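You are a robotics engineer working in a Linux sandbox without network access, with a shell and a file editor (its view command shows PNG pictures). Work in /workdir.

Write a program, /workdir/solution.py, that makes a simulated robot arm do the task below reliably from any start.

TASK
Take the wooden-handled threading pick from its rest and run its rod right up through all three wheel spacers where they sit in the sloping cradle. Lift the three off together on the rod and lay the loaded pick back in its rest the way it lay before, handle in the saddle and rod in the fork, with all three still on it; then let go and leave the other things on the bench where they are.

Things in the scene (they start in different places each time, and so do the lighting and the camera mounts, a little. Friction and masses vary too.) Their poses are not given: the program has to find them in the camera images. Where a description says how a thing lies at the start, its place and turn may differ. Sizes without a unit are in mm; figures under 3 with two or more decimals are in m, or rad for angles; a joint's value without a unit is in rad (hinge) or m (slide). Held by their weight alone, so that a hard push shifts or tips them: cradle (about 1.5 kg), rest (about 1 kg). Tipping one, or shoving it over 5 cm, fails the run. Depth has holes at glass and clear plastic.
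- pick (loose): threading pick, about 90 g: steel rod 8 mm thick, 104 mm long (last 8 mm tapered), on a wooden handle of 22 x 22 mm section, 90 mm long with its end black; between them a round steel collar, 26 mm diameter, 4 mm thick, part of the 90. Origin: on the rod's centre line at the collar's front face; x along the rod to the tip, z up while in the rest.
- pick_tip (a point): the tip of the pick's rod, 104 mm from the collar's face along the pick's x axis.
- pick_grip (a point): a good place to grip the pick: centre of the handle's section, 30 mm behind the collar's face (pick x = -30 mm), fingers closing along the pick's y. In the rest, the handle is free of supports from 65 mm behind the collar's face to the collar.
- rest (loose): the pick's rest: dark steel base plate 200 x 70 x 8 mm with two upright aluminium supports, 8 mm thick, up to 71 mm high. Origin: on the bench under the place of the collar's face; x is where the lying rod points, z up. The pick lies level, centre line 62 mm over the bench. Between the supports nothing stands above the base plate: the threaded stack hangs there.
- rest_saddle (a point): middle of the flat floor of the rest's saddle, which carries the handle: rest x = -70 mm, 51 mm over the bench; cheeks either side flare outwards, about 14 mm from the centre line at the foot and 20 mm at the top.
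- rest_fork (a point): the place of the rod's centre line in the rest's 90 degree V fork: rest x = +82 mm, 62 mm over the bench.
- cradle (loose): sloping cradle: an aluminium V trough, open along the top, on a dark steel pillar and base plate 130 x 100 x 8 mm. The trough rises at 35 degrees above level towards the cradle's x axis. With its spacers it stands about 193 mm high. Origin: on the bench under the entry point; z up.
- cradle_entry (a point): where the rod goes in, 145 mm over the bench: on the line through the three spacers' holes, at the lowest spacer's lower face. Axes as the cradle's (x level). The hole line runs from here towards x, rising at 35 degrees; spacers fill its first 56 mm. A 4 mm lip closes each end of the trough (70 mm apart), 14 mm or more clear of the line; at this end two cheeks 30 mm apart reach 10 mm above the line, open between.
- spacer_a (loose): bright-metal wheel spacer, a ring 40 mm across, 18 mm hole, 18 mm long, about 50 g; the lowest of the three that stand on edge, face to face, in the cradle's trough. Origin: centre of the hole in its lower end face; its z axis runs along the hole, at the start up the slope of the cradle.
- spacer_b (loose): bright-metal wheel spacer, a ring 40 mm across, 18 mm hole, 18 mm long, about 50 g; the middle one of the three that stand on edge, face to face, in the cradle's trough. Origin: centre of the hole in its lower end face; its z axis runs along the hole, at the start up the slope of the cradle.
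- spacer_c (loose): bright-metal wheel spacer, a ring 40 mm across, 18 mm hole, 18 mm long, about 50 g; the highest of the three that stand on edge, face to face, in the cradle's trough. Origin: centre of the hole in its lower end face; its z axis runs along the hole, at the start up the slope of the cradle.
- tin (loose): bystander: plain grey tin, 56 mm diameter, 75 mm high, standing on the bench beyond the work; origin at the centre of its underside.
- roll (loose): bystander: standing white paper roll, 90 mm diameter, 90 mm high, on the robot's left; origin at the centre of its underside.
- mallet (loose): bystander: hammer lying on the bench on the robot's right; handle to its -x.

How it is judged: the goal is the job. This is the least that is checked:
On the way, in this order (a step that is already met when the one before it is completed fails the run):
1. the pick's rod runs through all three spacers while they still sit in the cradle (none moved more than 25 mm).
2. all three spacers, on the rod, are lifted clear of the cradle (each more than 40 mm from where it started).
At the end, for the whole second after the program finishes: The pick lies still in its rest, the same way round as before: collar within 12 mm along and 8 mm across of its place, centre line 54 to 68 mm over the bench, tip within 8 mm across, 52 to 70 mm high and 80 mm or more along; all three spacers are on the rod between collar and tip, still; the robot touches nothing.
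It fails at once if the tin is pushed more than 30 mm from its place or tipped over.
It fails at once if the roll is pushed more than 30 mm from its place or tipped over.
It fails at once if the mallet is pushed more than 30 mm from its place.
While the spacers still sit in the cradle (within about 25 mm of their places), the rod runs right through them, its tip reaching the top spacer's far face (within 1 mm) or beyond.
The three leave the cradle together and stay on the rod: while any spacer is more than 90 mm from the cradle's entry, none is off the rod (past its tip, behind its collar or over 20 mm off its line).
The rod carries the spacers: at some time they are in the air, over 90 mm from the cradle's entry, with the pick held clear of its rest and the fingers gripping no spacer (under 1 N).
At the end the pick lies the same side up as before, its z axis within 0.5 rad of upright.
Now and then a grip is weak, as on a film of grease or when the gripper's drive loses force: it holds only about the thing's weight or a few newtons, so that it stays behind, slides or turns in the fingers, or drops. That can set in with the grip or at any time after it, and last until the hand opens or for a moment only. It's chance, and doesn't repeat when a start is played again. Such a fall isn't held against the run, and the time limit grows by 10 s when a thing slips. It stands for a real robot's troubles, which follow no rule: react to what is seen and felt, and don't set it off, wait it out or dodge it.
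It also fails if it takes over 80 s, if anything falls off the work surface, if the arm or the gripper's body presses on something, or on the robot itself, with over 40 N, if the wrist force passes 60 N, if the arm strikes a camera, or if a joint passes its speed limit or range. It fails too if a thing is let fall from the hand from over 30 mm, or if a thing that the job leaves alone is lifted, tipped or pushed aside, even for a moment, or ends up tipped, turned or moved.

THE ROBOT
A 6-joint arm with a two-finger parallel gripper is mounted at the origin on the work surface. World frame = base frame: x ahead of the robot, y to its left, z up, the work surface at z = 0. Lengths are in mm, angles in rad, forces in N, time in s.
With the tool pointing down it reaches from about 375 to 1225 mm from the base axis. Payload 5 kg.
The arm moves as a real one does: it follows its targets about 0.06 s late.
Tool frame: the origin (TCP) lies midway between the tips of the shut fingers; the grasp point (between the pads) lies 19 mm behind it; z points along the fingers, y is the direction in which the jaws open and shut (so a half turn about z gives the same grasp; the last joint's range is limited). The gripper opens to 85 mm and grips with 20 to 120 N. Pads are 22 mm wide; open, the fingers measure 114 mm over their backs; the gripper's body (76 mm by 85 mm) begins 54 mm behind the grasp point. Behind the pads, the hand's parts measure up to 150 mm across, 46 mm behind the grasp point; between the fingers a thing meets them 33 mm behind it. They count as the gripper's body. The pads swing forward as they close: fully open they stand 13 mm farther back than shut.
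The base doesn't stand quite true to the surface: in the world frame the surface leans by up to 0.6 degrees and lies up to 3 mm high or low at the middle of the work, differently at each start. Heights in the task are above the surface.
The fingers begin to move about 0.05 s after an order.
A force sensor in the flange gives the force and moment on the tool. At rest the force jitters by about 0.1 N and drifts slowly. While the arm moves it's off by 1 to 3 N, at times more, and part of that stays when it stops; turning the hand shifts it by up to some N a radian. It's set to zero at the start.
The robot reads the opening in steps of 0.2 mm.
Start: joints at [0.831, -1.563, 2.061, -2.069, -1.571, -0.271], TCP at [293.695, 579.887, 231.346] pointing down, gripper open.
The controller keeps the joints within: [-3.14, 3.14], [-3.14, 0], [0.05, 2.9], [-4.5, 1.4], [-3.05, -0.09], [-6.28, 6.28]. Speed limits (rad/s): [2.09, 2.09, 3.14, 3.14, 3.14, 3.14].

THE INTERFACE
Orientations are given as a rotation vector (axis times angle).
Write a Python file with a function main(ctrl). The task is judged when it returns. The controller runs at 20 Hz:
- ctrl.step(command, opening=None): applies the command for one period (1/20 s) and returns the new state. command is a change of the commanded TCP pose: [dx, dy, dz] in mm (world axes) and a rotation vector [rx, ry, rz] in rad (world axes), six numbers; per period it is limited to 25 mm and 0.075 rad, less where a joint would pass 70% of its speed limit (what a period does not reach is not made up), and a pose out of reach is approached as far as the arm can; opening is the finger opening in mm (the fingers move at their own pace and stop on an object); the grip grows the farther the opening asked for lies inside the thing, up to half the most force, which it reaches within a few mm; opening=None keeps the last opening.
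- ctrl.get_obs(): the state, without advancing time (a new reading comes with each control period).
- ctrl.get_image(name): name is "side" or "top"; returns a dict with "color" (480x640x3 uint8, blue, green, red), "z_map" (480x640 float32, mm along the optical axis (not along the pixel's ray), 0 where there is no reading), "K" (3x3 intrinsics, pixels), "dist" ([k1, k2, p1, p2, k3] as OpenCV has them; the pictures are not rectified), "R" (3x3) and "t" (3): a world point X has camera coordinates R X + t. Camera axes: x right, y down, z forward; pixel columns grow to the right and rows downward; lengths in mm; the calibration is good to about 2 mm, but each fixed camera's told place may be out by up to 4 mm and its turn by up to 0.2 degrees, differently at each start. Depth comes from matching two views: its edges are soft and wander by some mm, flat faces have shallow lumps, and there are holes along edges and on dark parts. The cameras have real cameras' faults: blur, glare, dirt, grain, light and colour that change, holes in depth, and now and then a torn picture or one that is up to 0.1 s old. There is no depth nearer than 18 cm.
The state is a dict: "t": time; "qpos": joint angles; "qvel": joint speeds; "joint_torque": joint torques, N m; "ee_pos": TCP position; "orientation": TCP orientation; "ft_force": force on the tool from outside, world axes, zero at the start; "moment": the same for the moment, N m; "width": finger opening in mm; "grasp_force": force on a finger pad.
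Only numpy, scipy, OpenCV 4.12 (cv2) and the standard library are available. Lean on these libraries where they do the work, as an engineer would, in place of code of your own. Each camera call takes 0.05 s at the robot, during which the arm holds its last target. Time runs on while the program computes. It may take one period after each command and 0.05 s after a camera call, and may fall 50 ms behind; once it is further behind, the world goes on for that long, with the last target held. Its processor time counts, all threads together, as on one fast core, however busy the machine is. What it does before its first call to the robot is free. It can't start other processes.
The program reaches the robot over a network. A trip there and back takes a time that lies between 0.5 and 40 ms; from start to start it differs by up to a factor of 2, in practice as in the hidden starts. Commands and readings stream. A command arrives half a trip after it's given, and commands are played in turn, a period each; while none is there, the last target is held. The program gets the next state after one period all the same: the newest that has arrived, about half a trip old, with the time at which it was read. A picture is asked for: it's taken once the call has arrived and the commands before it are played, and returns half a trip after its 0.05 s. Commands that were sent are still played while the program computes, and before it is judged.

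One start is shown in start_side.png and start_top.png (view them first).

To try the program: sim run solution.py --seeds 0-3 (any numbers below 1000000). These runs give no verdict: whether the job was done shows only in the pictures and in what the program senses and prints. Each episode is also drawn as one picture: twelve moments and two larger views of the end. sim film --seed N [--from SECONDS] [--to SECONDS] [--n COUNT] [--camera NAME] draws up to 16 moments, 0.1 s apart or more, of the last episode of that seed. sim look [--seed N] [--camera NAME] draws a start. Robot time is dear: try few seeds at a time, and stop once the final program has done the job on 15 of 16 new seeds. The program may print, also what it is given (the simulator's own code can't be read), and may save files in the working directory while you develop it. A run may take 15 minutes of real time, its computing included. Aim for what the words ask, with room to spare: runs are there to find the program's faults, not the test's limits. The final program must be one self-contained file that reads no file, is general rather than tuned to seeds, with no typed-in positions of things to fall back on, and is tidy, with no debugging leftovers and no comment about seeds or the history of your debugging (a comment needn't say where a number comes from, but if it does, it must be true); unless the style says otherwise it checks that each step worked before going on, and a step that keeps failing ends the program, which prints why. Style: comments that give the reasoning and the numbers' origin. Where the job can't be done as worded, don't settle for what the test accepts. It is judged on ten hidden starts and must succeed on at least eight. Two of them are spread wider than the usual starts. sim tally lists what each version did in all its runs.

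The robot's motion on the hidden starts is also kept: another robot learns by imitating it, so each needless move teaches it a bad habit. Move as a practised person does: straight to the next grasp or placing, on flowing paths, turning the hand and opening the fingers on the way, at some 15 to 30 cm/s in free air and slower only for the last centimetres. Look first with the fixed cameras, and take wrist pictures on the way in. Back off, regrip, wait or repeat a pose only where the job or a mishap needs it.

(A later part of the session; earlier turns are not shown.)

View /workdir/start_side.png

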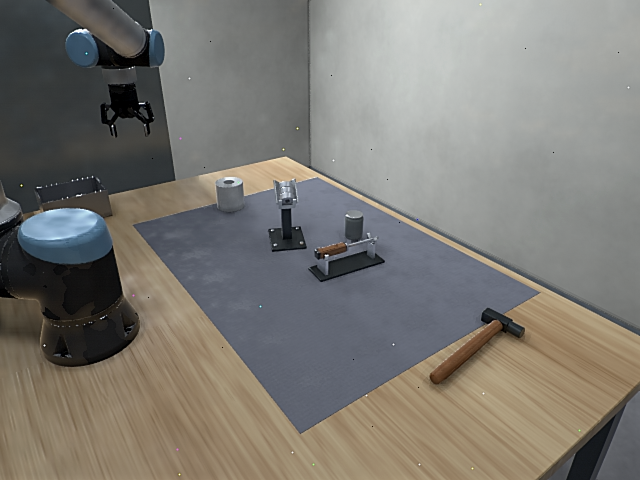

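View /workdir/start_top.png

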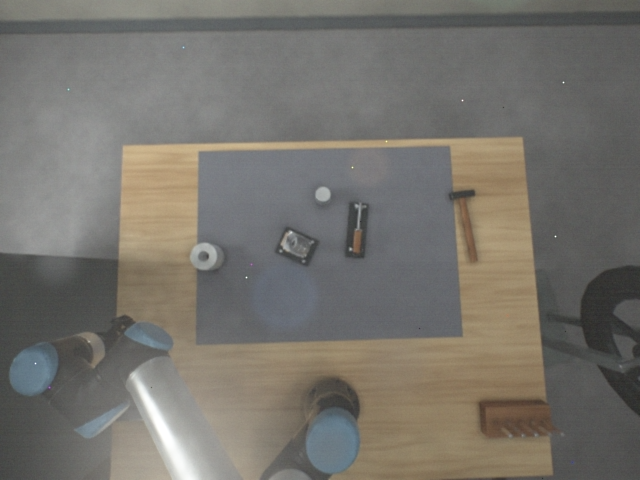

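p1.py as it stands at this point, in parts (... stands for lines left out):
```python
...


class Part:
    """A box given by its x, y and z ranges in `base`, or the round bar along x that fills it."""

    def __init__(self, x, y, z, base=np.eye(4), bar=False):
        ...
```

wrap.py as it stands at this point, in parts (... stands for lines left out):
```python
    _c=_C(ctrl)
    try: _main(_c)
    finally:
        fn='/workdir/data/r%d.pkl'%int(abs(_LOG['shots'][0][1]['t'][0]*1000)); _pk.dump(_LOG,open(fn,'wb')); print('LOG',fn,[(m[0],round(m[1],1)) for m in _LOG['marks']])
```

```bash
cd /workdir; cat > solution.py <<'E'
"""Thread three wheel spacers onto the pick and lay the loaded pick back in its rest.

The 8 mm rod has 5 mm of play in the 18 mm holes, while each camera's told pose may be out by
about 8 mm at the bench. So the program
  1. finds rest and cradle in the depth pictures and sharpens both on their edges in colour,
  2. corrects the cameras on the robot's own wrist, whose pose is known exactly,
  3. looks how the pick sits in the fingers just before threading and before laying it down,
  4. feels through the wrist moment that the tip went in and that the spacers came up.
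After a slip the pick is gripped afresh in its rest, or where it hangs in the spacers.

Units are mm, rad, N and s; moments are in N m. Sizes come from the task text unless a comment
says that they were measured.
"""
from collections import deque, namedtuple

import cv2
import numpy as np
from scipy import ndimage
from scipy.interpolate import BSpline
from scipy.optimize import least_squares
from scipy.spatial import cKDTree
from scipy.spatial.transform import Rotation

cv2.setNumThreads(1)


class Mishap(Exception):
    """A step went wrong in a way that another try can mend."""


class Failure(Exception):
    """The job cannot be finished; the message says why."""


# ---------------------------------------------------------------------------------------------
# Frames and shapes
# ---------------------------------------------------------------------------------------------

def frame(x=0.0, y=0.0, z=0.0, yaw=0.0, pitch=0.0, roll=0.0):
    """A pose as a 4x4 matrix; positive pitch raises its x axis."""
    cy, cp, cr = np.cos([yaw, pitch, roll])
    sy, sp, sr = np.sin([yaw, pitch, roll])
    return np.array([[cy * cp, -sy * cr - cy * sp * sr, sy * sr - cy * sp * cr, x],
                     [sy * cp, cy * cr - sy * sp * sr, -cy * sr - sy * sp * cr, y],
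                     [sp, cp * sr, cp * cr, z],
                     [0.0, 0.0, 0.0, 1.0]])


def coords(T):
    """The six arguments of frame() that give T."""
    return np.array([*T[:3, 3], np.arctan2(T[1, 0], T[0, 0]),
                     np.arcsin(np.clip(T[2, 0], -1, 1)), np.arctan2(T[2, 1], T[2, 2])])


def to_world(T, points):
    return np.asarray(points, float) @ T[:3, :3].T + T[:3, 3]


def to_local(T, points):
    return (points - T[:3, 3]) @ T[:3, :3]


def between(A, B):
    """Pose B as seen from pose A."""
    return np.linalg.solve(A, B)


def raised(T, height):
    return frame(z=height) @ T


def unit(vector):
    return vector / np.linalg.norm(vector)


def smoothstep(t):
    t = np.clip(t, 0, 1)
    return t * t * (3 - 2 * t)


class Part:
    """A box given by its x, y and z ranges in `base`, or the round bar along x that fills it."""

    def __init__(self, x, y, z, base=np.eye(4), is_round=False):
        span = np.array([x, y, z], float)
        self.pose = base @ frame(*span.mean(1))
        self.half = (span[:, 1] - span[:, 0]) / 2
        self.is_round = is_round

    def distance(self, points):
        q = to_local(self.pose, points)
        if self.is_round:
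            q = np.stack([q[..., 0], np.hypot(q[..., 1], q[..., 2])], -1)
        q = abs(q) - self.half[:q.shape[-1]]
        return np.linalg.norm(np.maximum(q, 0), axis=-1) + np.minimum(q.max(-1), 0)

    def lattice(self):
        """Points that fill the part, some 1.3 mm apart."""
        axes = [np.linspace(-h, h, int(1.5 * h) + 2) for h in self.half]
        points = to_world(self.pose, np.stack(np.meshgrid(*axes), -1).reshape(-1, 3))
        return points[self.distance(points) < 0.1]


def bar(x0, x1, radius, base=np.eye(4)):
    return Part((x0, x1), (-radius, radius), (-radius, radius), base, is_round=True)


def distance(parts, T, points):
    """Signed distance of world points from the parts of a thing that stands at T."""
    local = to_local(T, points)
    return np.min([part.distance(local) for part in parts], axis=0)


def vee(x, width, base):
    """The two 4 mm walls of a 90 degree V whose inner corner runs along the x axis of `base`."""
    return [Part(x, (0, width), (-4, 0), base @ frame(roll=np.pi / 4)),
            Part(x, (-width, 0), (-4, 0), base @ frame(roll=-np.pi / 4))]


ROD_LENGTH, STACK_LENGTH, GRIP_X = 104.0, 56.0, -30.0
HANDLE = Part((-90, -4), (-11, 11), (-11, 11))
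SEAT = frame(z=62)                                   # the pick in its rest
HOLE_LINE = frame(z=145, pitch=np.radians(35))       # the cradle's entry, x up the holes

# Where the plates lie under the origins, and the widths of pillar, supports and trough, were
# measured in the cameras' pictures.
REST_PLATE = Part((-94, 106), (-35, 35), (0, 8))
REST = [REST_PLATE, Part((-74, -66), (-20, 20), (8, 51)), Part((78, 86), (-13, 13), (8, 56)),
        Part((-74, -66), (15, 24), (51, 71)), Part((-74, -66), (-24, -15), (51, 71)),
        *vee((78, 86), 20, frame(z=56.3))]
SEATED_PICK = [Part((-90, -4), (-11, 11), (-11, 11), SEAT), bar(0, ROD_LENGTH, 4, SEAT)]
CRADLE_PLATE = Part((-20, 110), (-50, 50), (0, 8))
PILLAR = Part((31, 59), (-14, 14), (8, 110))
CRADLE = [CRADLE_PLATE, PILLAR, *vee((-4, 74), 42, HOLE_LINE @ frame(z=-28.3)),
          Part((-4, 0), (-25, 25), (-36, -14), HOLE_LINE),
          Part((70, 74), (-25, 25), (-36, -14), HOLE_LINE),
          Part((-4, 0), (15, 25), (-14, 10), HOLE_LINE),
          Part((-4, 0), (-25, -15), (-14, 10), HOLE_LINE)]
STACK = bar(0, STACK_LENGTH, 20, HOLE_LINE)

# The hand's frame: origin at the grasp point, z back towards the wrist, y across the jaws, so it
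# is parallel to the pick's frame. Radii and the rim's height were measured in the pictures.
TOOL = frame(z=-19, roll=np.pi)
HAND_AXIS = frame(pitch=np.pi / 2)
BODY_RADIUS, WRIST_RADIUS, RIM_HEIGHT = 36.8, 45.0, 161.0
HAND = [Part((-13, 13), (11, 27), (-20, 35)), Part((-13, 13), (-27, -11), (-20, 35)),
        Part((-20, 20), (-62, 62), (30, 90)), bar(54, RIM_HEIGHT, BODY_RADIUS, HAND_AXIS),
        bar(RIM_HEIGHT, 320, WRIST_RADIUS, HAND_AXIS)]


# ---------------------------------------------------------------------------------------------
# Pictures
# ---------------------------------------------------------------------------------------------

CAMERAS = ("top", "side")
WORK_LOW, WORK_HIGH = np.array([200.0, -640.0]), np.array([1000.0, 640.0])   # the searched area
TALLEST = 215.0     # the cradle is 193 high; anything over this is the arm
CELL = 8.0          # of the height map


def median_picture(pictures):
    """Of three pictures the pixelwise median, which drops grain and a torn one."""
    if len(pictures) == 1:
        return pictures[0]
    a, b, c = pictures
    return np.maximum(np.minimum(a, b), np.minimum(np.maximum(a, b), c))


class View:
    """What one camera sees. All its geometry goes by the camera's told calibration."""

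    def __init__(self, ctrl, name, count=1):
        shots = [ctrl.get_image(name) for _ in range(count)]
        self.camera = CAMERAS.index(name)
        self.K, self.dist, self.R, self.t = (np.asarray(shots[0][key], float)
                                             for key in ("K", "dist", "R", "t"))
        self.eye = -self.R.T @ self.t
        self.color = median_picture([shot["color"] for shot in shots]).astype(np.float32)
        self.depth = median_picture([shot["z_map"] for shot in shots])

    def project(self, points):
        pixels, _ = cv2.projectPoints(points.reshape(-1, 3), self.R, self.t, self.K, self.dist)
        return pixels.reshape(points.shape[:-1] + (2,))

    def cloud(self, mask=True):
        """The masked pixels as points, as far as they lie over the searched area."""
        rows, columns = np.nonzero(mask & (self.depth > 0))
        if not len(rows):
            return np.zeros((0, 3))
        rays = cv2.undistortPoints(np.float32([columns, rows]).T[:, None], self.K, self.dist)[:, 0]
        points = np.c_[rays, np.ones(len(rays))] * self.depth[rows, columns, None] @ self.R
        points += self.eye
        inside = ((points[:, :2] > WORK_LOW) & (points[:, :2] < WORK_HIGH)).all(1)
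        return points[inside & (points[:, 2] > -20)]

    def wood(self, around, reach):
        """Points of wood colour in the part of the picture within `reach` of a place.

        Red over blue was measured 1.45 to 2.2 times as high on the handle as on the grey mat,
        which fills most of the searched area and so serves as the white reference.
        """
        redness = (self.color[..., 2] + 12) / (self.color[..., 0] + 12)
        middle = np.mgrid[-200:201:40, -320:321:40, :1].reshape(3, -1).T
        u, v = self.project(middle + np.r_[(WORK_LOW + WORK_HIGH) / 2, 0]).astype(int).T
        grey = np.median(redness[v.clip(0, 479), u.clip(0, 639)])
        radius = reach * self.K[0, 0] / np.linalg.norm(around - self.eye)
        near = cv2.circle(np.zeros(redness.shape, np.uint8),
                          self.project(around).astype(int).tolist(), int(radius), 1, -1)
        return self.cloud((redness > 1.3 * grey) & (near > 0))

    def beyond(self, points, spread=0):
        """How far behind each point the nearest surface within `spread` pixels of it was measured.

        Negative where the point is hidden or out of the picture, NaN where there is no reading.
        """
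        u, v = np.round(self.project(points)).astype(int).T
        near = np.arange(-spread, spread + 1)
        depth = self.depth[v.clip(2, 477)[:, None, None] + near[:, None],
                           u.clip(2, 637)[:, None, None] + near]
        depth = np.fmin.reduce(np.where(depth > 0, depth, np.nan), axis=(1, 2))
        inside = (u > 6) & (u < 633) & (v > 6) & (v < 473)
        return np.where(inside, depth - (points @ self.R[2] + self.t[2]), -np.inf)


def bench_patches(cloud):
    """One median point of the bench per 100 mm square, and their plane z = (x, y, 1) . plane."""
    low = cloud[::3][cloud[::3, 2] < 18]
    square = (low[:, :2] - WORK_LOW) // 100 @ (100, 1)
    names, counts = np.unique(square, return_counts=True)
    patches = np.array([ndimage.median(low[:, k], square, names[counts > 60]) for k in range(3)]).T
    A = np.c_[patches[:, :2], np.ones(len(patches))]
    fit = least_squares(lambda p: A @ p - patches[:, 2], np.zeros(3), lambda p: A, loss="cauchy")
    return patches, fit.x


def height_map(points):
    """Heights in cells of CELL mm, smoothed from half-size cells with their holes filled."""
    grid = np.full(np.int32(2 * (WORK_HIGH - WORK_LOW) / CELL) + 1, -99, np.float32)
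    cells = np.round(2 * (points[:, :2] - WORK_LOW) / CELL).astype(int)
    np.maximum.at(grid, tuple(cells.T), points[:, 2])
    grid = np.where(grid > -99, grid, cv2.dilate(grid, np.ones((3, 3)))).clip(0)
    return cv2.blur(grid, (3, 3))[::2, ::2]


class Fixture:
    """A thing that stands on the bench, with pictures of its heights at every 12 degrees."""
    REACH = 15      # cells from the middle of a template to its side

    def __init__(self, name, parts, middle):
        self.name, self.parts, self.middle = name, parts, middle
        centre = 4 * self.REACH
        heights = np.zeros((2 * centre + 1,) * 2, np.float32)
        for part in parts:
            points = part.lattice()
            cells = np.round(4 * (points[:, :2] - (middle, 0)) / CELL).astype(int) + centre
            np.maximum.at(heights, tuple(cells.T), points[:, 2])
        self.templates = {}
        for yaw in range(0, 360, 12):
            turn = cv2.getRotationMatrix2D((centre, centre), yaw, 1)
            turned = cv2.warpAffine(heights, turn, heights.shape)
            self.templates[np.radians(yaw)] = cv2.blur(turned, (5, 5))[::4, ::4]

    def find(self, heights, points):
        """(x, y, yaw), good to a few mm and degrees."""
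        heights = np.pad(heights, self.REACH)
        matches = []
        for yaw, shape in self.templates.items():
            error = (cv2.matchTemplate(heights ** 2, np.float32(shape > 0), cv2.TM_CCORR)
                     - 2 * cv2.matchTemplate(heights, shape, cv2.TM_CCORR)) / (shape ** 2).sum()
            matches.append((error.min(), yaw, np.unravel_index(error.argmin(), error.shape)))
        _, yaw, cell = min(matches)
        centre = WORK_LOW + CELL * np.array(cell)
        points = points[np.hypot(*(points[:, :2] - centre).T) < 110]
        points = points[::len(points) // 500 + 1]

        def stand(place):
            return frame(*place[:2], yaw=place[2]) @ frame(-self.middle)

        def misfit(place):
            return distance(self.parts, stand(place), points)

        # From above alone the trough looks much the same after a quarter or half turn, so
        # both cameras' points decide between these.
        starts = sorted(([*centre, yaw + k * np.pi / 2] for k in range(4)),
                        key=lambda place: abs(misfit(place)).clip(0, 15).sum())
        fits = [least_squares(misfit, start, loss="cauchy", f_scale=2.5, x_scale=(1, 1, 0.02),
                              ftol=1e-3, max_nfev=10) for start in starts[:2]]
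        fit = min(fits, key=lambda f: f.cost)
        if (abs(fit.fun) < 5).sum() < 100:
            raise Mishap(f"cannot make out the {self.name}")
        return coords(stand(fit.x))[[0, 1, 3]]


# A line to look for in colour: points along it in the thing's frame, and a point inside the thing
# if it is an outline. A ridge is a line too thin to show two edges.
Curve = namedtuple("Curve", "points inside ridge", defaults=(None, False))
SCAN = np.arange(-7, 7.01, 0.25)     # pixels across a curve


def box_outline(part, eye, axes):
    """The edges along the given axes that outline a box for an eye in the thing's frame."""
    eye = to_local(part.pose, eye)
    curves = []
    for axis in axes:
        i, j = (k for k in range(3) if k != axis)
        for si, sj in ((1, 1), (1, -1), (-1, 1), (-1, -1)):
            if (si * eye[i] > part.half[i]) != (sj * eye[j] > part.half[j]):
                line = np.zeros((64, 3))
                line[:, axis], line[:, i], line[:, j] = np.linspace(-0.9, 0.9, 64), si, sj
                curves.append(Curve(to_world(part.pose, line * part.half), part.pose[:3, 3]))
    return curves


def pick_curves(eye, axes=(0,), rod=(8, 72)):
    # The handle's corners are rounded: its outline was measured about 0.7 mm inside the box.
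    handle = Part((-89.3, -4), (-10.4, 10.4), (-10.4, 10.4))
    curves = [c for c in box_outline(handle, eye, axes) if c.points[0, 0] < -10]
    return curves + [Curve(np.linspace((rod[0], 0, 0), (rod[1], 0, 0), 64), ridge=True)]


def wrist_curves(eye):
    """The outlines of the gripper's and the wrist's cylinders, and the rim between them."""
    facing = np.arctan2(eye[1], eye[0])
    turn = facing + np.linspace(-0.9, 0.9, 64)
    rim = np.c_[WRIST_RADIUS * np.cos(turn), WRIST_RADIUS * np.sin(turn), np.full(64, RIM_HEIGHT)]
    curves = [Curve(rim)]
    for radius, low, high in ((BODY_RADIUS, 118, 150), (WRIST_RADIUS, 168, 225)):
        for side in (-1, 1):
            turn = facing + side * np.arccos(radius / max(np.hypot(*eye[:2]), radius))
            x, y = radius * np.cos(turn), radius * np.sin(turn)
            curves.append(Curve(np.linspace((x, y, low), (x, y, high), 64), np.array([0, 0, low])))
    return curves


def sight(view, T, curves, window, hand=None):
    """Measure where the curves of a thing expected at T lie, within about `window` pixels.

    Each piece of some 9 pixels gives a row: a point of the thing, the normal of the plane
    through the camera in which it was seen, and the weight (1 / mm) of that reading.
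    """
    rows = []
    for curve in curves:
        world = to_world(T, curve.points)
        pixel = np.linalg.norm(world[0] - view.eye) / view.K[0, 0]
        length = np.linalg.norm(np.subtract(*view.project(world[[0, -1]])))
        free = ~(view.beyond(world, 1) < -55)
        if hand is not None:
            towards = unit(view.eye - world[0]) * np.arange(4, 200, 12)[:, None]
            free &= distance(HAND, hand, world[:, None] + towards).min(1) > -0.5
        for piece in np.array_split(np.arange(len(world)), max(1, round(length / 9))):
            if length < 4 or free[piece].mean() < 0.7:
                continue
            piece = piece[free[piece]]
            points = world[piece]
            ray = points.mean(0) - view.eye
            across = unit(np.cross(ray, points[-1] - points[0]))
            if curve.inside is not None:
                across *= np.copysign(1, across @ (points[0] - to_world(T, curve.inside)))
                if np.mean(view.beyond(points + 2.5 * pixel * across) < -20) > 0.3:
                    continue
            pixels = view.project(points)
            step = view.project(points[0] + pixel * across) - pixels[0]
            scan = np.float32(pixels[:, None] + SCAN[:, None] * step)
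            profile = cv2.remap(view.color, scan, None, cv2.INTER_CUBIC).mean(0)
            blur, order = (4.0, 2) if curve.ridge else (1.5, 1)
            response = 4 ** order * np.linalg.norm(
                ndimage.gaussian_filter1d(profile, blur, axis=0, order=order), axis=1)
            peaks = 1 + np.flatnonzero((response[1:-1] > response[:-2])
                                       & (response[1:-1] >= response[2:])
                                       & (abs(SCAN[1:-1]) < 2 * window))
            if not len(peaks):
                continue
            k = peaks[np.argmax(response[peaks] * np.exp(-0.5 * (SCAN[peaks] / window) ** 2))]
            left, top, right = response[k - 1:k + 2]
            shift = (SCAN[k] + 0.125 * (right - left) / (2 * top - left - right)) * pixel
            # Strong edges were measured to scatter by some 0.3 pixel, the rod by twice that,
            # as one of its flanks often melts into the background.
            sigma = pixel * np.hypot(0.7 if curve.ridge else 0.3, 3.0 / top)
            normal = unit(across - shift * ray / (ray @ ray))
            rows.append([*curve.points[piece].mean(0), *normal, 1 / sigma])
    return np.array(rows).reshape(-1, 7)


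def sight_errors(view, T, rows):
    return ((to_world(T, rows[:, :3]) - view.eye) * rows[:, 3:6]).sum(1) * rows[:, 6]


def robust_fit(errors, start):
    """Minimise errors(u), in standard deviations and with a Cauchy loss, under a unit prior on u."""
    def cost(u):
        e = errors(u) / 1.5
        return np.r_[1.5 * np.sign(e) * np.sqrt(np.log1p(e * e)), u]
    return least_squares(cost, start, method="lm", ftol=3e-3, x_scale="jac")


class Scene:
    """One joint estimate of the cameras' errors, the bench's lie and the places of the things."""
    ERROR = (slice(0, 7), slice(7, 14))
    BENCH, REST, CRADLE, LIE = slice(14, 17), slice(17, 20), slice(20, 23), slice(23, 25)
    # Standard deviations, about half of the task's bounds where it gives them.
    SPREAD = np.array(2 * ([2.0] * 3 + [0.0016] * 3 + [0.002])    # camera: place, turn, depth scale
                      + [2.0, 0.006, 0.006]                       # bench: height, two slopes
                      + 2 * [30.0, 30.0, 0.5]                     # rest, cradle: x, y, yaw
                      + [0.7, 0.006])                             # pick in its rest: y, yaw

    def __init__(self, ctrl, fixtures):
        self.views = [View(ctrl, name, 3) for name in CAMERAS]
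        self.patches, clouds = [], []
        for view in self.views:
            cloud = view.cloud()
            patches, plane = bench_patches(cloud)
            cloud[:, 2] -= cloud[:, :2] @ plane[:2] + plane[2]
            self.patches.append(patches)
            clouds.append(cloud[cloud[:, 2] < TALLEST])
        heights, points = height_map(clouds[0]), np.vstack(clouds)
        self.prior = np.zeros(len(self.SPREAD))
        self.prior[self.REST], self.prior[self.CRADLE] = (
            fixture.find(heights, points[points[:, 2] > 5]) for fixture in fixtures)
        self.x = self.prior.copy()

        self.sightings = []
        self.adjust()
        for window in (2.0, 1.0, 0.7):
            self.sightings = [self.sighting(view, pose, curves, window)
                              for view in self.views for pose, curves in (
                (self.rest, lambda eye: box_outline(REST_PLATE, eye, (0, 1))),
                (self.cradle, lambda eye: box_outline(CRADLE_PLATE, eye, (0, 1))),
                (self.cradle, lambda eye: box_outline(PILLAR, eye, (2,))),
                (self.lying, pick_curves))]
            self.adjust()

        # Whatever else stands on the bench: the top camera's points, less stray ones, with a
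        # column under each, since it cannot see what is underneath.
        others = clouds[0][clouds[0][:, 2] > 12]
        standing = to_world(self.bench(), others)
        others = others[(distance(REST + SEATED_PICK, self.rest(), standing) > 14)
                        & (distance(CRADLE + [STACK], self.cradle(), standing) > 14)]
        others = others[cKDTree(others).query(others, k=[8])[0][:, 0] < 7.5]
        columns = [others[others[:, 2] > drop] - (0, 0, drop) for drop in range(0, 200, 12)]
        self.others = cKDTree(to_world(self.bench(), np.vstack(columns)))

    def values(self, group, x):
        return (self.x if x is None else x)[group]

    def bench(self, x=None):
        height, pitch, roll = self.values(self.BENCH, x)
        middle = (WORK_LOW + WORK_HIGH) / 2
        return frame(*middle, height, 0, pitch, roll) @ frame(*-middle)

    def rest(self, x=None):
        *place, yaw = self.values(self.REST, x)
        return self.bench(x) @ frame(*place, yaw=yaw)

    def cradle(self, x=None):
        *place, yaw = self.values(self.CRADLE, x)
        return self.bench(x) @ frame(*place, yaw=yaw)

    def lying(self, x=None):
        """The pick as it lay at the start."""
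        y, yaw = self.values(self.LIE, x)
        return self.rest(x) @ SEAT @ frame(y=y, yaw=yaw)

    def warp(self, view, x=None):
        """Takes a true position to where the view's told calibration puts it."""
        error = self.values(self.ERROR[view.camera], x)
        return frame(*view.eye) @ frame(*error[:6]) @ frame(*-view.eye)

    def corrected(self, view, points, x=None):
        """The true positions of points from the view's depth picture."""
        scale = 1 + self.values(self.ERROR[view.camera], x)[6]
        return to_local(self.warp(view, x), view.eye + scale * (points - view.eye))

    def sighting(self, view, pose, curves, window, is_hand=False):
        T = self.warp(view) @ pose(self.x)
        hand = T if is_hand else None
        return view, pose, sight(view, T, curves(to_local(T, view.eye)), window, hand)

    def adjust(self):
        def errors(u):
            x = self.prior + u * self.SPREAD
            bench, warps = self.bench(x), [self.warp(view, x) for view in self.views]
            poses = {pose: pose(x) for pose in {s[1] for s in self.sightings}}
            return np.concatenate(
                [to_local(bench, self.corrected(view, patches, x))[:, 2] / 2.0    # 2 mm lumps
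                 for view, patches in zip(self.views, self.patches)]
                + [sight_errors(view, warps[view.camera] @ poses[pose], rows)
                   for view, pose, rows in self.sightings])
        self.x = self.prior + self.SPREAD * robust_fit(errors, (self.x - self.prior) / self.SPREAD).x

    def calibrate(self, views, hand):
        """Tie the cameras to the robot by views of its wrist at a known pose."""
        earlier = self.sightings
        for window in (1.8, 0.8):
            self.sightings = earlier + [
                self.sighting(view, lambda x: hand, wrist_curves, window, True) for view in views]
            self.adjust()

    def wood(self, views, around, reach):
        """Wood-coloured points that belong to neither the bench nor anything standing on it."""
        points = np.vstack([self.corrected(view, view.wood(around, reach)) for view in views])
        points = points[(to_local(self.bench(), points)[:, 2] > 9)
                        & (np.linalg.norm(points - around, axis=1) < reach)]
        return points[(self.others.query(points, distance_upper_bound=20)[0] > 12)
                      & (distance(CRADLE + [STACK], self.cradle(), points) > 6)]

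    def fit_pick(self, views, wood, pose, starts, hand=None):
        """Fit pose(u) to the handle's depth points, then to the pick's lines as well."""
        wood = wood[::len(wood) // 120 + 1]

        def depth_errors(u):
            # Neighbouring depth readings share their error, so each counts for little.
            return distance([HANDLE], pose(u), wood) / 3.0

        fit = min((robust_fit(depth_errors, start) for start in starts), key=lambda f: f.cost)
        for window in (1.5, 0.8):
            seen = []
            for view in views:
                warp = self.warp(view)
                T = warp @ pose(fit.x)
                curves = pick_curves(to_local(T, view.eye), (0, 1, 2), (10, 94))
                blocker = None if hand is None else warp @ hand
                seen.append((view, warp, sight(view, T, curves, window, blocker)))
            fit = robust_fit(lambda u: np.concatenate(
                [0.4 * depth_errors(u)]
                + [sight_errors(view, warp @ pose(u), rows) for view, warp, rows in seen]), fit.x)
        return fit, seen

    def held_pick(self, views, hand, grip):
        """The pick's pose in the hand: `grip`, unless the views show that it has moved from there.

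        Between flat pads it can only slide along x and z, and turn about y.
        """
        wood = self.wood(views, hand[:3, 3], 100)
        local = to_local(hand, wood)
        wood = wood[(abs(local[:, 1]) < 16) & (local[:, 2] < 70)]
        if len(wood) < 15:
            return grip
        spread = np.array([12.0, 0, 8.0, 0, 0.3, 0])

        def moved(u):
            return frame(*spread * np.insert(u, [1, 2, 3], 0)) @ grip

        fit, _ = self.fit_pick(views, wood, lambda u: hand @ moved(u),
                               [(0, 0, 0), (0, 0, -1), (0, 0, -2)], hand)
        # The grip as made is good to about 1 mm, better than the views; only a change that
        # stands well clear of the fit's own scatter counts.
        slack = np.array([2.0, 1.0, 0.012]) / spread[[0, 2, 4]]
        scatter = 2 * np.linalg.inv(fit.jac.T @ fit.jac) + np.diag(slack ** 2)
        self.last_fit = (fit.x * spread[[0, 2, 4]] * (1, 1, 57.3), fit.x @ np.linalg.solve(scatter, fit.x), len(wood))
        return moved(fit.x) if fit.x @ np.linalg.solve(scatter, fit.x) > 12 else grip

    def loose_pick(self, views, around, reach):
        """The pose of the pick wherever it lies near a place, or None if too little of it shows."""
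        wood = self.wood(views, around, reach)
        wood = wood[wood[:, 2] < TALLEST]
        if len(wood) < 40:
            return None
        crowd = cKDTree(wood).query_ball_point(wood, 45, return_length=True)
        wood = wood[np.linalg.norm(wood - wood[crowd.argmax()], axis=1) < 75]
        middle = np.median(wood, axis=0)
        axis = np.linalg.svd(wood - middle, full_matrices=False)[2][0]
        spread = np.array([15.0, 15.0, 15.0, 0.3, 0.3])
        options = []
        for ahead in (axis, -axis):
            base = frame(*middle, np.arctan2(ahead[1], ahead[0]), np.arcsin(ahead[2]))

            def pose(u):
                return base @ frame(*spread * u) @ frame(44)    # the wood's middle is at x = -44

            fit, seen = self.fit_pick(views, wood, pose, [np.array([0, 0, -0.5, 0, 0])])
            # The handle is the same from both ends; the rod shows as a line or in depth at one.
            pick = pose(fit.x)
            lines = sum((rows[rows[:, 0] > 0, 6] ** 2).sum() for _, _, rows in seen)
            rod = np.linspace((10, 0, 0), (94, 0, 0), 15)
            solid = sum(np.mean(abs(view.beyond(to_world(warp @ pick, rod), 1) + 8) < 16)
                        for view, warp, _ in seen)
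            options.append((lines + solid, pick))
        self.last_options = [o[0] for o in options]
        pick = max(options, key=lambda option: option[0])[1]
        on_handle = to_local(pick, wood[abs(distance([HANDLE], pick, wood)) < 5])
        if len(on_handle) < 40 or np.ptp(on_handle[:, 0]) < 60:
            return None
        return pick @ frame(roll=-coords(pick)[5])

    def seated_pick(self, views):
        """The pick's pose if the views show it lying properly in its rest, else None."""
        seat = self.rest() @ SEAT
        wood = self.wood(views, to_world(seat, (-44, 0, 0)), 90)
        if len(wood) < 25:
            return None
        spread = np.array([6.0, 4.0, 4.0, 0.05, 0.05])

        def pose(u):
            return seat @ frame(*spread * u)

        fit, _ = self.fit_pick(views, wood, pose, [np.zeros(5)])
        along = spread[0] * fit.x[0]
        ends = to_local(seat, to_world(pose(fit.x), [(-70, 0, 0), (82, 0, 0)]))
        self.last_seat = (along, ends, np.mean(abs(distance([HANDLE], pose(fit.x), wood)) < 6), len(wood))
        # Two thirds of the task's tolerances: 12 mm along, 8 mm across and in height.
        if (abs(along) < 8 and abs(ends[:, 1:]).max() < 5.5
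                and np.mean(abs(distance([HANDLE], pose(fit.x), wood)) < 6) > 0.6):
            return seat @ frame(along)
        return None

    def stack_length(self, views, pick, upto):
        """The length of rod, from the collar to x = upto, that no view shows to be bare."""
        along = np.arange(1.0, upto, 2)
        bare = np.zeros(len(along), bool)
        for view in views:
            T = self.warp(view) @ pick
            middles = to_world(T, np.outer(along, (1, 0, 0))) - (0, 0, 5)    # spacers hang 5 low
            aside = 12 * unit(np.cross(T[:3, 0], T[:3, 3] - view.eye))
            bare |= (view.beyond(middles + aside) > 8) | (view.beyond(middles - aside) > 8)
        return 2.0 * (~bare).sum()

    def cradle_is_full(self, top):
        """Whether the top view shows the spacers' backs; an empty trough is 48 mm lower."""
        backs = np.linspace((8, 0, 20), (48, 0, 20), 9)
        beyond = top.beyond(to_world(self.warp(top) @ self.cradle() @ HOLE_LINE, backs))
        return np.sum(beyond > 20) < 2


# ---------------------------------------------------------------------------------------------
# Paths: arrays of hand poses as coords()
# ---------------------------------------------------------------------------------------------

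METRIC = np.array([1, 1, 1, 230, 230, 230])    # 1 rad counts as 230 mm: 1.2 rad/s at 280 mm/s
OPEN, SHUT = 46.0, 12.0     # 12 mm of room beside the handle; 10 mm inside it for the full grip
STANDOFF = 18.0             # of the tip before the entry, where the last look is taken
FULL_DEPTH = 93.0           # the collar stops 7 mm short of the cheeks, the tip is 37 mm through


def balls(xs, ys, zs, radius):
    return [(x, y, z, radius) for x in xs for y in ys for z in zs]


def hand_balls(opening):
    """Balls (x, y, z, radius) that cover fingers, knuckles, gripper body and wrist."""
    side = opening / 2
    return np.array(balls((-4, 4), (-side - 7, side + 7), (-10, 5, 20), 9)
                    + balls((0,), (-side - 29, side + 29), (50, 72), 21)
                    + balls((0,), (0,), (95, 135), 44) + balls((0,), (0,), (195, 265), 52))


def carrying_balls(grip, loaded):
    pick = (balls(np.linspace(-79, -11, 6), (0,), (0,), 15)
            + balls(np.linspace(10, 100, 10), (0,), (0,), 5))
    pick = np.array(pick + (balls((12, 32, 52), (0,), (-5,), 23) if loaded else []))
    return np.vstack([hand_balls(22), np.c_[to_world(grip, pick[:, :3]), pick[:, 3]]])


def wrist_place(poses):
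    """Base angle, and reach and height over the shoulder of the fourth joint, for each pose.

    The link lengths (shoulder 181 high, wrist 174 aside, 120 on, 271 over the grasp point)
    were fitted to the robot's own joint and tool readings.
    """
    hands = np.array([frame(*pose) for pose in poses])
    wrist = hands[:, :3, 3] + 271 * hands[:, :3, 2]
    base = (np.arctan2(wrist[:, 1], wrist[:, 0])
            - np.arcsin(174 / np.hypot(wrist[:, 0], wrist[:, 1]).clip(175)))
    aside = np.c_[-np.sin(base), np.cos(base), np.zeros(len(base))]
    link = np.cross(aside, hands[:, :3, 2])
    joint = wrist - 120 * link / np.linalg.norm(link, axis=1, keepdims=True)
    return base, joint[:, 0] * np.cos(base) + joint[:, 1] * np.sin(base), joint[:, 2] - 181


def clearance(scene, poses, body, rest, cradle):
    """For each pose the least gap between the body's balls and anything on the bench."""
    centres = np.array([to_world(frame(*pose), body[:, :3]) for pose in poses])
    gaps = [to_local(scene.bench(), centres)[..., 2],
            scene.others.query(centres, distance_upper_bound=100)[0]]
    gaps += [distance(parts, T, centres)
             for parts, T in ((rest, scene.rest()), (cradle, scene.cradle())) if parts]
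    return (np.min(gaps, axis=0) - body[:, 3]).min(1)


def arc(path):
    return np.r_[0, np.cumsum(np.linalg.norm(np.diff(path, axis=0) * METRIC, axis=1))]


def controls(poses):
    points = np.array([coords(T) for T in poses])
    points[:, 3:] = np.unwrap(points[:, 3:], axis=0)
    return points


def spline(points):
    """A path from the first control point to the last that rounds off those between."""
    degree = min(3, len(points) - 1)
    knots = np.r_[[0] * degree, np.linspace(0, 1, len(points) - degree + 1), [1] * degree]
    return BSpline(knots, points, degree)(np.linspace(0, 1, 25 * len(points)))


def route(scene, body, leave, arrive, rest, cradle):
    """The lowest smooth path that leaves and arrives by the given poses and keeps 20 mm clear.

    Near its ends, where the hand is close to things on purpose, less room is asked for.
    """
    points = controls(leave + arrive)
    a, b = points[len(leave) - 1:len(leave) + 1]
    options = []
    for height in np.arange(min(a[2], b[2]), 360, 25):
        arch = a + np.outer((0.15, 0.85), b - a)
        arch[:, 2] = arch[:, 2].clip(height)
        path = spline(np.insert(points, len(leave), arch, axis=0))
        s = arc(path)
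        probes = path[np.searchsorted(s, np.linspace(0, s[-1], int(s[-1] / 15) + 2)[:-1])]
        gaps = clearance(scene, np.vstack([probes, path[-1]]), body, rest, cradle)
        wanted = np.full(len(probes), 20.0)
        for end in (0, -1):
            away = np.linalg.norm(probes[:, :3] - path[end, :3], axis=1) - 40
            wanted = np.minimum(wanted, np.where(away < 0, min(gaps[end], 0) - 6, 0.25 * away))
        options.append(((gaps[:-1] - wanted).min(), path))
        if options[-1][0] >= 0:
            return path
    best = max(spare for spare, _ in options)
    return next(path for spare, path in options if spare > best - 2)


def threading(entry, grip, slant, depths):
    """Hand poses with the tip at the given depths in the holes.

    The rod starts off the holes' line by slant = (yaw, dip, roll) and straightens as it goes in,
    turning about the middle of its threaded length; 20 degrees use 3 of the 5 mm of play. It runs
    0.7 mm high, as a spacer gives way upwards but not downwards.
    """
    poses = []
    for depth in depths:
        share = (1 - smoothstep((depth - 40) / 45)) / np.hypot(1, max(depth, 0) / 20)
        pivot = np.clip(depth, 0, STACK_LENGTH) / 2
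        pick = (entry @ frame(pivot, 0, 0.7, share * slant[0], -share * slant[1], slant[2])
                @ frame(depth - pivot - ROD_LENGTH))
        poses.append(pick @ np.linalg.inv(grip))
    return controls(poses)


def choose_slant(scene, grip):
    """The straightest way in that keeps the handle off the bench and whatever stands on it."""
    entry = scene.cradle() @ HOLE_LINE

    def reach(roll):
        return wrist_place(threading(entry, grip, (0, 0.07, roll), [-STANDOFF]))[1][0]

    # Leaning back, the wrist can come near the shoulder; the rod is round, so the hand may roll
    # about it. At the stated least reach of 375 mm the fourth joint stands 212 mm out.
    roll = max(np.radians([0, 10, -10, 20, -20, 30, -30]), key=lambda roll: min(reach(roll), 200))
    body, options = carrying_balls(grip, False), []
    for size in np.radians([4, 8, 12, 16, 20, 24]):
        for side in np.radians([0, 45, -45, 85, -85]):
            slant = (size * np.sin(side), size * np.cos(side), roll)
            poses = threading(entry, grip, slant, np.linspace(-STANDOFF, FULL_DEPTH, 14))
            options.append((clearance(scene, poses, body, REST, None).min(), slant))
            if options[-1][0] > 9:
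                return slant
    return max(options)[1]


# ---------------------------------------------------------------------------------------------
# The arm
# ---------------------------------------------------------------------------------------------

PERIOD = 0.05
FREE_SPEED, LOADED_SPEED, NEAR_SPEED = 280.0, 230.0, 50.0
HAND_MOMENT = 2.3       # N m that the hand's weight gives when it is held level; measured


class Arm:
    def __init__(self, ctrl):
        self.ctrl = ctrl
        self.state = ctrl.get_obs()
        self.target = self.hand()
        self.forces = deque([self.state["ft_force"]], maxlen=8)
        self.moments = deque([self.moment()], maxlen=8)

    def hand(self):
        tool = frame(*self.state["ee_pos"])
        tool[:3, :3] = Rotation.from_rotvec(self.state["orientation"]).as_matrix()
        return tool @ np.linalg.inv(TOOL)

    def moment(self):
        """The wrist moment in the hand's axes, less that of the hand's own weight."""
        R = self.hand()[:3, :3]
        return self.state["moment"] @ R - HAND_MOMENT * np.array([-R[2, 1], R[2, 0], 0])

    def holds(self):
        return 17 < self.state["width"] < 33     # the handle is 22 wide, 31 over its corners

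    def is_firm(self):
        return self.holds() and self.state["grasp_force"] > 30      # a sound grip gives 58 N

    def jolt(self):
        """By how much the force has jumped. Its offset wanders too far to judge the force itself."""
        return np.linalg.norm(self.forces[-1] - np.median(self.forces, axis=0))

    def step(self, target=None, opening=None):
        target = self.target if target is None else target
        old, new = self.target @ TOOL, target @ TOOL
        turn = Rotation.from_matrix(new[:3, :3] @ old[:3, :3].T).as_rotvec()
        self.state = self.ctrl.step(np.r_[new[:3, 3] - old[:3, 3], turn], opening)
        self.target = target
        self.forces.append(self.state["ft_force"])
        self.moments.append(self.moment())

    def settle(self):
        """Let the arm's 0.06 s lag and the cameras' 0.1 s pass."""
        for _ in range(3):
            self.step()

    def fingers(self, opening, until):
        for _ in range(12):
            self.step(opening=opening)
            if until():
                return True
        return False

    def follow(self, path, speed, gentle=(0, 0), opening=None, watch=None):
        """Run along a path, slowly for its first and last `gentle` mm.

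        Stops early if watch() returns something, and returns that.
        """
        s = arc(path)
        if s[-1] < 0.1:
            return None
        grid, ds = np.linspace(0, s[-1], int(s[-1] / 2) + 3, retstep=True)

        def at(where):
            return np.array([np.interp(where, s, column) for column in path.T]).T

        def rate(values):
            return np.gradient(values, ds, axis=0)

        # 0.7 m/s^2 is far too little to slide a spacer along a level rod. The first two joints
        # are kept under 1.2 rad/s, as the controller drops what passes 1.46.
        accel = 700.0
        poses = at(grid)
        bend = np.linalg.norm(rate(ndimage.gaussian_filter1d(rate(poses * METRIC), 2, 0)), axis=1)
        base, out, up = wrist_place(poses)
        swing = np.maximum(abs(rate(base)), np.hypot(rate(out), rate(up)) / np.hypot(out, up))
        v = np.minimum(np.sqrt(accel / (bend + 1e-9)), 1.2 / (swing + 1e-9)).clip(0, speed)
        v[(grid < gentle[0]) | (grid > s[-1] - gentle[1])] = NEAR_SPEED
        v[[0, -1]] = 0
        gain = 2 * accel * grid
        v = np.sqrt(np.minimum(np.minimum.accumulate(v ** 2 - gain) + gain,
                               np.minimum.accumulate((v ** 2 + gain)[::-1])[::-1] - gain).clip(0))
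        times = np.r_[0, np.cumsum(2 * ds / (v[1:] + v[:-1]))]
        count = int(np.ceil(times[-1] / PERIOD))
        for pose in at(np.interp(np.linspace(0, times[-1], count + 1)[1:], times, grid)):
            self.step(frame(*pose), opening)
            trouble = watch and watch()
            if trouble:
                return trouble
        return None

    def move(self, *poses, speed=150.0, **options):
        return self.follow(spline(controls([self.target, *poses])), speed, **options)


# ---------------------------------------------------------------------------------------------
# The job
# ---------------------------------------------------------------------------------------------

def complain(trouble):
    if trouble:
        raise Mishap(trouble)


class Job:
    def __init__(self, ctrl):
        fixtures = [Fixture("rest", REST + SEATED_PICK, 6), Fixture("cradle", CRADLE + [STACK], 35)]
        self.ctrl = ctrl
        self.arm = Arm(ctrl)
        self.lookout = self.arm.target      # from the start pose the arm hides nothing
        self.scene = self.survey(fixtures)
        self.grip = None        # the pick's pose in the hand while it is held
        self.taken_at = None    # the hand's pose when it last took the pick
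        self.can_thread = False
        self.loaded = False
        self.slant = None
        self.unloaded_moment = None

    def survey(self, fixtures):
        for _ in range(3):
            try:
                return Scene(self.ctrl, fixtures)
            except Mishap as mishap:
                reason = mishap
        raise Failure(reason)

    def run(self):
        pick = self.scene.lying()
        for _ in range(8):
            try:
                if self.grip is None:
                    self.take(pick)
                if self.can_thread and not self.loaded:
                    self.thread()
                self.put_back()
            except Mishap as mishap:
                print(f"{self.arm.state['t']:.1f} s: {mishap}")
                self.recover()
            if self.grip is None:
                pick, seated = self.find_pick()
                if seated and self.loaded:
                    return
        raise Failure("eight tries went wrong")

    # -- what is seen and felt

    def look(self, *cameras):
        return [View(self.ctrl, name) for name in cameras]

    def bumped(self):
        return "the hand ran into something" if self.arm.jolt() > 12 else None

    def lost(self):
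        return self.bumped() if self.arm.holds() else "the pick slipped out of the fingers"

    def loosened(self):
        return self.lost() or (None if self.arm.is_firm() else "the grip went weak")

    def entry(self):
        return self.scene.cradle() @ HOLE_LINE

    def depth(self, pick):
        """How far the pick's tip is in the holes, or None if it is not in them."""
        T = between(self.entry(), pick)
        tip = to_world(T, (ROD_LENGTH, 0, 0))
        if tip[0] < 2 or tip[0] > ROD_LENGTH + 5 or T[0, 0] < 0.85:
            return None
        at_entry = tip - T[:3, 0] * tip[0] / T[0, 0]
        return tip[0] if np.hypot(*at_entry[1:]) < 12 else None

    def check_grip(self, views):
        """Update the pick's pose in the hand, and say by how far its tip has moved."""
        before = self.grip
        self.grip = self.scene.held_pick(views, self.arm.hand(), before)
        return np.linalg.norm((self.grip - before) @ (ROD_LENGTH, 0, 0, 1))

    def find_pick(self):
        """Where the pick is now that the hand is empty, and whether it lies properly in its rest."""
        scene = self.scene
        self.arm.settle()
        views = self.look("side")
        pick = scene.seated_pick(views)
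        seated = pick is not None
        if not seated:
            self.travel(hand_balls(OPEN), [self.arm.target, raised(self.arm.target, 40)],
                        [self.lookout], REST + SEATED_PICK, CRADLE + [STACK])
            self.arm.settle()
            views = [View(self.ctrl, name, 3) for name in CAMERAS]
            pick = scene.seated_pick(views)
            seated = pick is not None
            if not seated:
                pick = scene.loose_pick(views, np.r_[(WORK_LOW + WORK_HIGH) / 2, 0], 700)
            if pick is None:
                raise Failure("cannot find the pick")
            if self.depth(pick) is not None:
                self.loaded = False
            elif not scene.cradle_is_full(views[0]):
                self.loaded = True
        # Three spacers cover 54 mm of the rod and two 36; beyond 76 the fork would count too.
        if self.loaded and scene.stack_length(views, pick, 76 if seated else ROD_LENGTH) < 44:
            if not scene.cradle_is_full(View(self.ctrl, "top", 3)):
                raise Failure("a spacer has come off the rod")
            self.loaded = False
        return pick, seated

    # -- the steps

    def travel(self, body, leave, arrive, rest, cradle, **options):
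        options = {"speed": FREE_SPEED, "watch": self.bumped, **options}
        return self.arm.follow(route(self.scene, body, leave, arrive, rest, cradle), **options)

    def choose_grasp(self, pick):
        """The hand's pose at the usual grip point, or the nearest one that has room."""
        scene, options = self.scene, []
        for x, tilt in ((GRIP_X, 0), (GRIP_X - 15, 0), (GRIP_X, 0.35), (GRIP_X, -0.35)):
            for lift in (0, 3, 6, 9):      # on the bench the fingertips need the room
                hand = pick @ frame(x, pitch=tilt) @ frame(z=lift)
                gap = clearance(scene, [coords(hand)], hand_balls(OPEN), REST, CRADLE)[0]
                options.append((gap, hand))
                if gap > 3:
                    return hand
        return max(options, key=lambda option: option[0])[1]

    def take(self, pick):
        arm, scene = self.arm, self.scene
        first = self.taken_at is None
        hand = self.choose_grasp(pick)
        near = np.linalg.norm(hand[:3, 3] - arm.target[:3, 3]) < 130
        arrive = [hand @ frame(z=height) for height in ((40, 0) if near else (90, 40, 0))]
        complain(self.travel(hand_balls(OPEN), [arm.target], arrive, REST + SEATED_PICK,
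                             CRADLE + [STACK], gentle=(0, 6), opening=OPEN))
        arm.fingers(SHUT, lambda: arm.state["width"] < 33)
        if first:       # the arm stands still while the fingers close, so this costs no time
            scene.calibrate(self.look("side"), arm.hand())
            pick = scene.lying()
        self.taken_at = hand
        if not arm.fingers(SHUT, arm.is_firm):
            raise Mishap("the fingers got no firm hold")
        x, _, z, _, pitch, _ = coords(between(hand, pick))      # the pads centre and align the rest
        self.grip = frame(x, z=z, pitch=pitch)
        # Only rest and holes fix the pick's pose well enough to thread from.
        in_rest = abs(coords(between(scene.rest() @ SEAT, pick))[1:] * METRIC[1:]).max() < 5
        self.can_thread = in_rest or self.depth(pick) is not None

    def stage(self):
        """Carry the pick to just before the entry."""
        arm = self.arm
        start = frame(*threading(self.entry(), self.grip, self.slant, [-STANDOFF])[0])
        complain(self.travel(carrying_balls(self.grip, False),
                             [arm.target, raised(arm.target, 25), raised(arm.target, 50)],
                             [raised(start @ frame(-15), 40), start], REST, CRADLE + [STACK],
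                             gentle=(5, 3), watch=self.loosened))

    def thread(self):
        arm, scene = self.arm, self.scene
        self.slant = choose_slant(scene, self.grip)
        inside = self.depth(arm.target @ self.grip) is not None
        if not inside:
            self.stage()
        # If the tip is stopped all the same, the likeliest cause is that it has sagged.
        for height in (0, 4.5, -4.5):
            arm.settle()
            views = self.look(*CAMERAS)
            scene.calibrate(views, arm.hand())
            if self.check_grip(views) > 15 and not inside:
                self.can_thread = False
                raise Mishap("the pick has turned or slid in the fingers")
            if self.insert(self.entry() @ frame(z=height)):
                return
            inside = False
        self.can_thread = False
        raise Mishap("the rod will not go in")

    def insert(self, entry):
        """Run the rod up through the holes; if it is stopped, draw it back and return False."""
        arm = self.arm
        self.unloaded_moment = rest_moment = np.mean(list(arm.moments)[-2:], axis=0)
        rest_force = arm.forces[-1]

        def tip_depth():
            return to_world(between(entry, arm.hand() @ self.grip), (ROD_LENGTH, 0, 0))[0]

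        def stopped():
            # Shoving the spacers takes only some 1.5 N, which the force's noise hides; 170 mm
            # from the sensor it makes 0.25 N m, and the moment's noise was measured at 0.01.
            # Once the tip is in, a spacer may rub or ride on the rod.
            moment_limit, force_limit = (0.16, 4.5) if -6 < tip_depth() < 12 else (0.7, 8.0)
            if all(np.linalg.norm(arm.moments[k] - rest_moment) > moment_limit
                   or np.linalg.norm(arm.forces[k] - rest_force) > force_limit for k in (-1, -2)):
                return "stopped"
            return self.loosened()

        # The correction from the last look is worked in over the first 12 mm.
        start = min(tip_depth(), FULL_DEPTH - 1)
        depths = np.linspace(start, FULL_DEPTH, 80)
        path = threading(entry, self.grip, self.slant, depths)
        offset = controls([frame(*path[0]), arm.target])[1] - path[0]
        path += np.outer(1 - smoothstep((depths - start) / min(12, FULL_DEPTH - start)), offset)
        trouble = arm.follow(path, 100, gentle=(arc(path)[depths <= max(start, 20)][-1], 0),
                             watch=stopped)
        if trouble != "stopped":
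            complain(trouble)
            return True
        print(f"{arm.state['t']:.1f} s: the rod was stopped at {tip_depth():.0f} mm")
        back = threading(entry, self.grip, self.slant, np.linspace(tip_depth(), -STANDOFF, 30))
        back[0] = controls([frame(*back[1]), arm.target])[1]
        complain(arm.follow(back, 80, watch=self.lost))
        return False

    def put_back(self):
        """Carry the pick, with the spacers if it is in them, to its rest and let go."""
        arm, scene = self.arm, self.scene
        start, seat = arm.target, scene.rest() @ SEAT
        lifting = self.depth(start @ self.grip) is not None
        if lifting:
            # Square to the holes, since the cheeks bar the way back and the top lip the way on.
            leave = [frame(*self.entry()[:3, 2] * lift) @ start for lift in (0, 30, 50, 70)]
        else:
            # Tip up, so that any spacers run back to the collar.
            tip_up = 0.6 - coords(start @ self.grip)[4] if self.loaded else 0.0
            leave = [start, raised(start, 30), raised(start @ frame(pitch=tip_up), 80)]
        hover = raised(seat @ frame(pitch=0.15), 35) @ np.linalg.inv(self.grip)

        def carried():
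            if not lifting or self.loaded:
                return self.lost()
            # With the lowest spacer still leaning on the cheeks, the three were measured to add
            # 0.15 N m. The rod meets them after 4 mm, and the arm runs 4 mm behind its target.
            if np.linalg.norm(arm.target[:3, 3] - start[:3, 3]) > 17:
                if (np.median(list(arm.moments)[-3:], axis=0) - self.unloaded_moment)[1] < 0.06:
                    return "the spacers did not come up with the rod"
                self.loaded = True
            return self.loosened()

        complain(self.travel(carrying_balls(self.grip, lifting or self.loaded), leave,
                             [raised(hover, 45), hover], REST,
                             CRADLE if lifting or self.loaded else CRADLE + [STACK],
                             speed=LOADED_SPEED, gentle=(18 if lifting else 5, 0), watch=carried))
        arm.settle()
        self.check_grip(self.look("side"))
        complain(self.lost())

        # Stop 0.5 mm high, or on touching, rather than press the pick into the rest.
        down = raised(seat, 0.5) @ np.linalg.inv(self.grip)
        arm.move(raised(down, 14), down, gentle=(0, 8), watch=lambda: arm.jolt() > 5)
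        arm.step()
        self.let_go()

    def let_go(self):
        arm = self.arm
        arm.fingers(OPEN, lambda: arm.state["width"] > 36)
        self.grip = None
        arm.move(arm.target @ frame(z=35), raised(arm.target @ frame(z=35), 35), speed=200)

    def recover(self):
        """Leave the hand either empty and clear, or holding the pick in a known pose."""
        arm = self.arm
        if self.grip is None or not arm.holds():
            return self.let_go()
        if not self.loaded:
            moved = between(self.taken_at, arm.target)[:3, 3]
            in_holes = between(self.entry(), arm.target @ self.grip)
            tip = to_world(in_holes, (ROD_LENGTH, 0, 0))
            if tip[0] > STACK_LENGTH and np.hypot(*tip[1:]) < 25 and in_holes[0, 0] > 0.9:
                # Set the spacers down and grip again at once. Opened to 25 mm, the pads still
                # catch the 26 mm collar if the pick starts to run down the slope.
                arm.move(frame(*self.entry()[:3, 2] * (0.7 - tip[2])) @ arm.target)
                arm.fingers(25, lambda: arm.state["width"] > 23)
                if not arm.fingers(SHUT, arm.is_firm):
                    self.let_go()
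                return None
            if self.depth(arm.target @ self.grip) is not None:
                arm.move(arm.target @ self.grip @ frame(-tip[0] - STANDOFF) @ np.linalg.inv(self.grip))
            elif np.linalg.norm(moved) < 30:
                arm.move(self.taken_at, watch=self.bumped)
                return self.let_go()
        self.can_thread = False
        arm.settle()
        if not arm.holds():
            return self.let_go()
        self.check_grip(self.look(*CAMERAS))
        return None


def main(ctrl):
    try:
        Job(ctrl).run()
        print("Done: the pick lies in its rest with the three spacers on its rod.")
    except Failure as failure:
        print(f"Stopped: {failure}.")
E
cat > wrap.py <<'E'

import pickle as _pk, time as _time
np.set_printoptions(suppress=True,precision=2,linewidth=200)
_LOG={'obs':[],'marks':[],'shots':[]}
class _C:
    def __init__(s,c): s.c=c; s.hook=None
    def get_obs(s): return s.c.get_obs()
    def step(s,cmd,opening=None):
        if s.hook: opening=s.hook(opening)
        o=s.c.step(cmd,opening); _LOG['obs'].append(dict(o,cmd=np.array(cmd))); return o
    def get_image(s,n):
        im=s.c.get_image(n); _LOG['shots'].append((n,im,s.c.get_obs())); return im
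def mark(name):
    _LOG['marks'].append((name,_LOG['obs'][-1]['t'] if _LOG['obs'] else 0,len(_LOG['shots'])))
def _tr(cls,name,after=None,mk=True):
    f=getattr(cls,name)
    def g(self,*a,**k):
        if mk: mark(name)
        r=f(self,*a,**k)
        if after: after(self,r,a)
        return r
    setattr(cls,name,g)
for _n in('take','insert','put_back','let_go','recover','find_pick'): _tr(Job,_n)
_tr(Job,'stage',lambda s,r,a:print(' slant',np.degrees(s.slant),'grip',coords(s.grip),'cradle',s.scene.x[20:23],'rest',s.scene.x[17:20]))
_tr(Scene,'held_pick',lambda s,r,a:print(' held',getattr(s,'last_fit',None)),False)
_tr(Scene,'seated_pick',lambda s,r,a:print(' seated',r is not None,[np.ravel(v) for v in getattr(s,'last_seat',[])]),False)
_tr(Scene,'loose_pick',lambda s,r,a:print(' loose',None if r is None else coords(r),getattr(s,'last_options',0)),False)
_tr(Scene,'stack_length',lambda s,r,a:print(' stack',r),False)
_cal=Scene.calibrate
def _calib(s,v,h):
    mark('cal');e=s.cradle()@HOLE_LINE;_cal(s,v,h);print(' cal entry moved',between(e,s.cradle()@HOLE_LINE)[:3,3],[len(x[2]) for x in s.sightings[-len(v):]])
Scene.calibrate=_calib
_main=main
def main(ctrl):
    global _c
    _c=_C(ctrl); _c.hook=globals().get('_hook')
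    try: _main(_c)
    finally:
        fn='/workdir/data/r%d.pkl'%int(abs(_LOG['shots'][0][1]['t'][0]*1000)); _pk.dump(_LOG,open(fn,'wb')); print('LOG',fn,[(m[0],round(m[1],1)) for m in _LOG['marks']])
E
mkdir -p old; mv data/r*.pkl old/
cat > mock.py <<'E'
import sys,pickle,time,numpy as np
from solution import *
np.set_printoptions(suppress=True,precision=2,linewidth=200)
class Rep:
    def __init__(s,shots): s.sh=list(shots)
    def get_image(s,n):
        i=[k for k,x in enumerate(s.sh) if x[0]==n][0]; _,im,s.o=s.sh.pop(i); return im
    def get_obs(s): return s.o
FX=[Fixture("rest", REST + SEATED_PICK, 6), Fixture("cradle", CRADLE + [STACK], 35)]
def draw(v,items,c,w=50,h=50,s=8,pts=None):
    u=v.project(np.array(c,float)).astype(int); x=np.pad(v.color,((100,100),(100,100),(0,0)))[u[1]-h+100:u[1]+h+100,u[0]-w+100:u[0]+w+100]; x=(x-x.min())/(x.max()-x.min())
    im=cv2.resize(np.uint8(255*x**.7),None,fx=s,fy=s,interpolation=cv2.INTER_CUBIC)
    f=lambda P:np.round((v.project(P)-[u[0]-w,u[1]-h]+.5)*s-.5).astype(np.int32)
    for curves,T in items:
        for cu in curves(to_local(T,v.eye)): cv2.polylines(im,[f(to_world(T,cu.points))],False,(0,255,0),1,16)
    for T,rows in pts or []:
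        P=to_world(T,rows[:,:3]);P-=((P-v.eye)*rows[:,3:6]).sum(1)[:,None]*rows[:,3:6]
        for p,wt in zip(P,rows[:,6]): cv2.circle(im,f(p).tolist(),int(1+3*wt),(255,0,255),-1)
    return im
E
cat > t7.py <<'E'
from mock import *
for f in('old/r11572.pkl','old/r3729.pkl'):
    L=pickle.load(open(f,'rb'));t=time.process_time();S=Scene(Rep(L['shots']),FX);print(time.process_time()-t,S.x[17:23])
    for m in L['marks']:
        rp=Rep(L['shots'][m[2]:]);t=time.process_time()
        if m[0]=='held': v=[View(rp,'side')];S.calibrate(v,Arm(rp).hand());x,_,z,_,p,_=coords(between(Arm(rp).hand(),S.lying()));g=frame(x,z=z,pitch=p);print(coords(g),S.x[17:23])
        if m[0]=='staged':
            v=[View(rp,c) for c in CAMERAS];S.calibrate(v,Arm(rp).hand());print(S.x[17:23],time.process_time()-t);S.held_pick(v,Arm(rp).hand(),g);print(S.last_fit)
        if m[0]=='end':
            v=[View(rp,'side')];p=S.seated_pick(v);print(p is not None,S.last_seat,S.stack_length(v,p,76),S.cradle_is_full(View(rp,'top')),S.cradle_is_full(S.views[0]),S.stack_length(S.views,p,76))
            print(coords(S.loose_pick(S.views,np.array([600.,0,0]),700)),S.last_options,coords(S.lying()))
        print(m[0],time.process_time()-t)
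E
export OPENBLAS_NUM_THREADS=1; python3 t7.py
```

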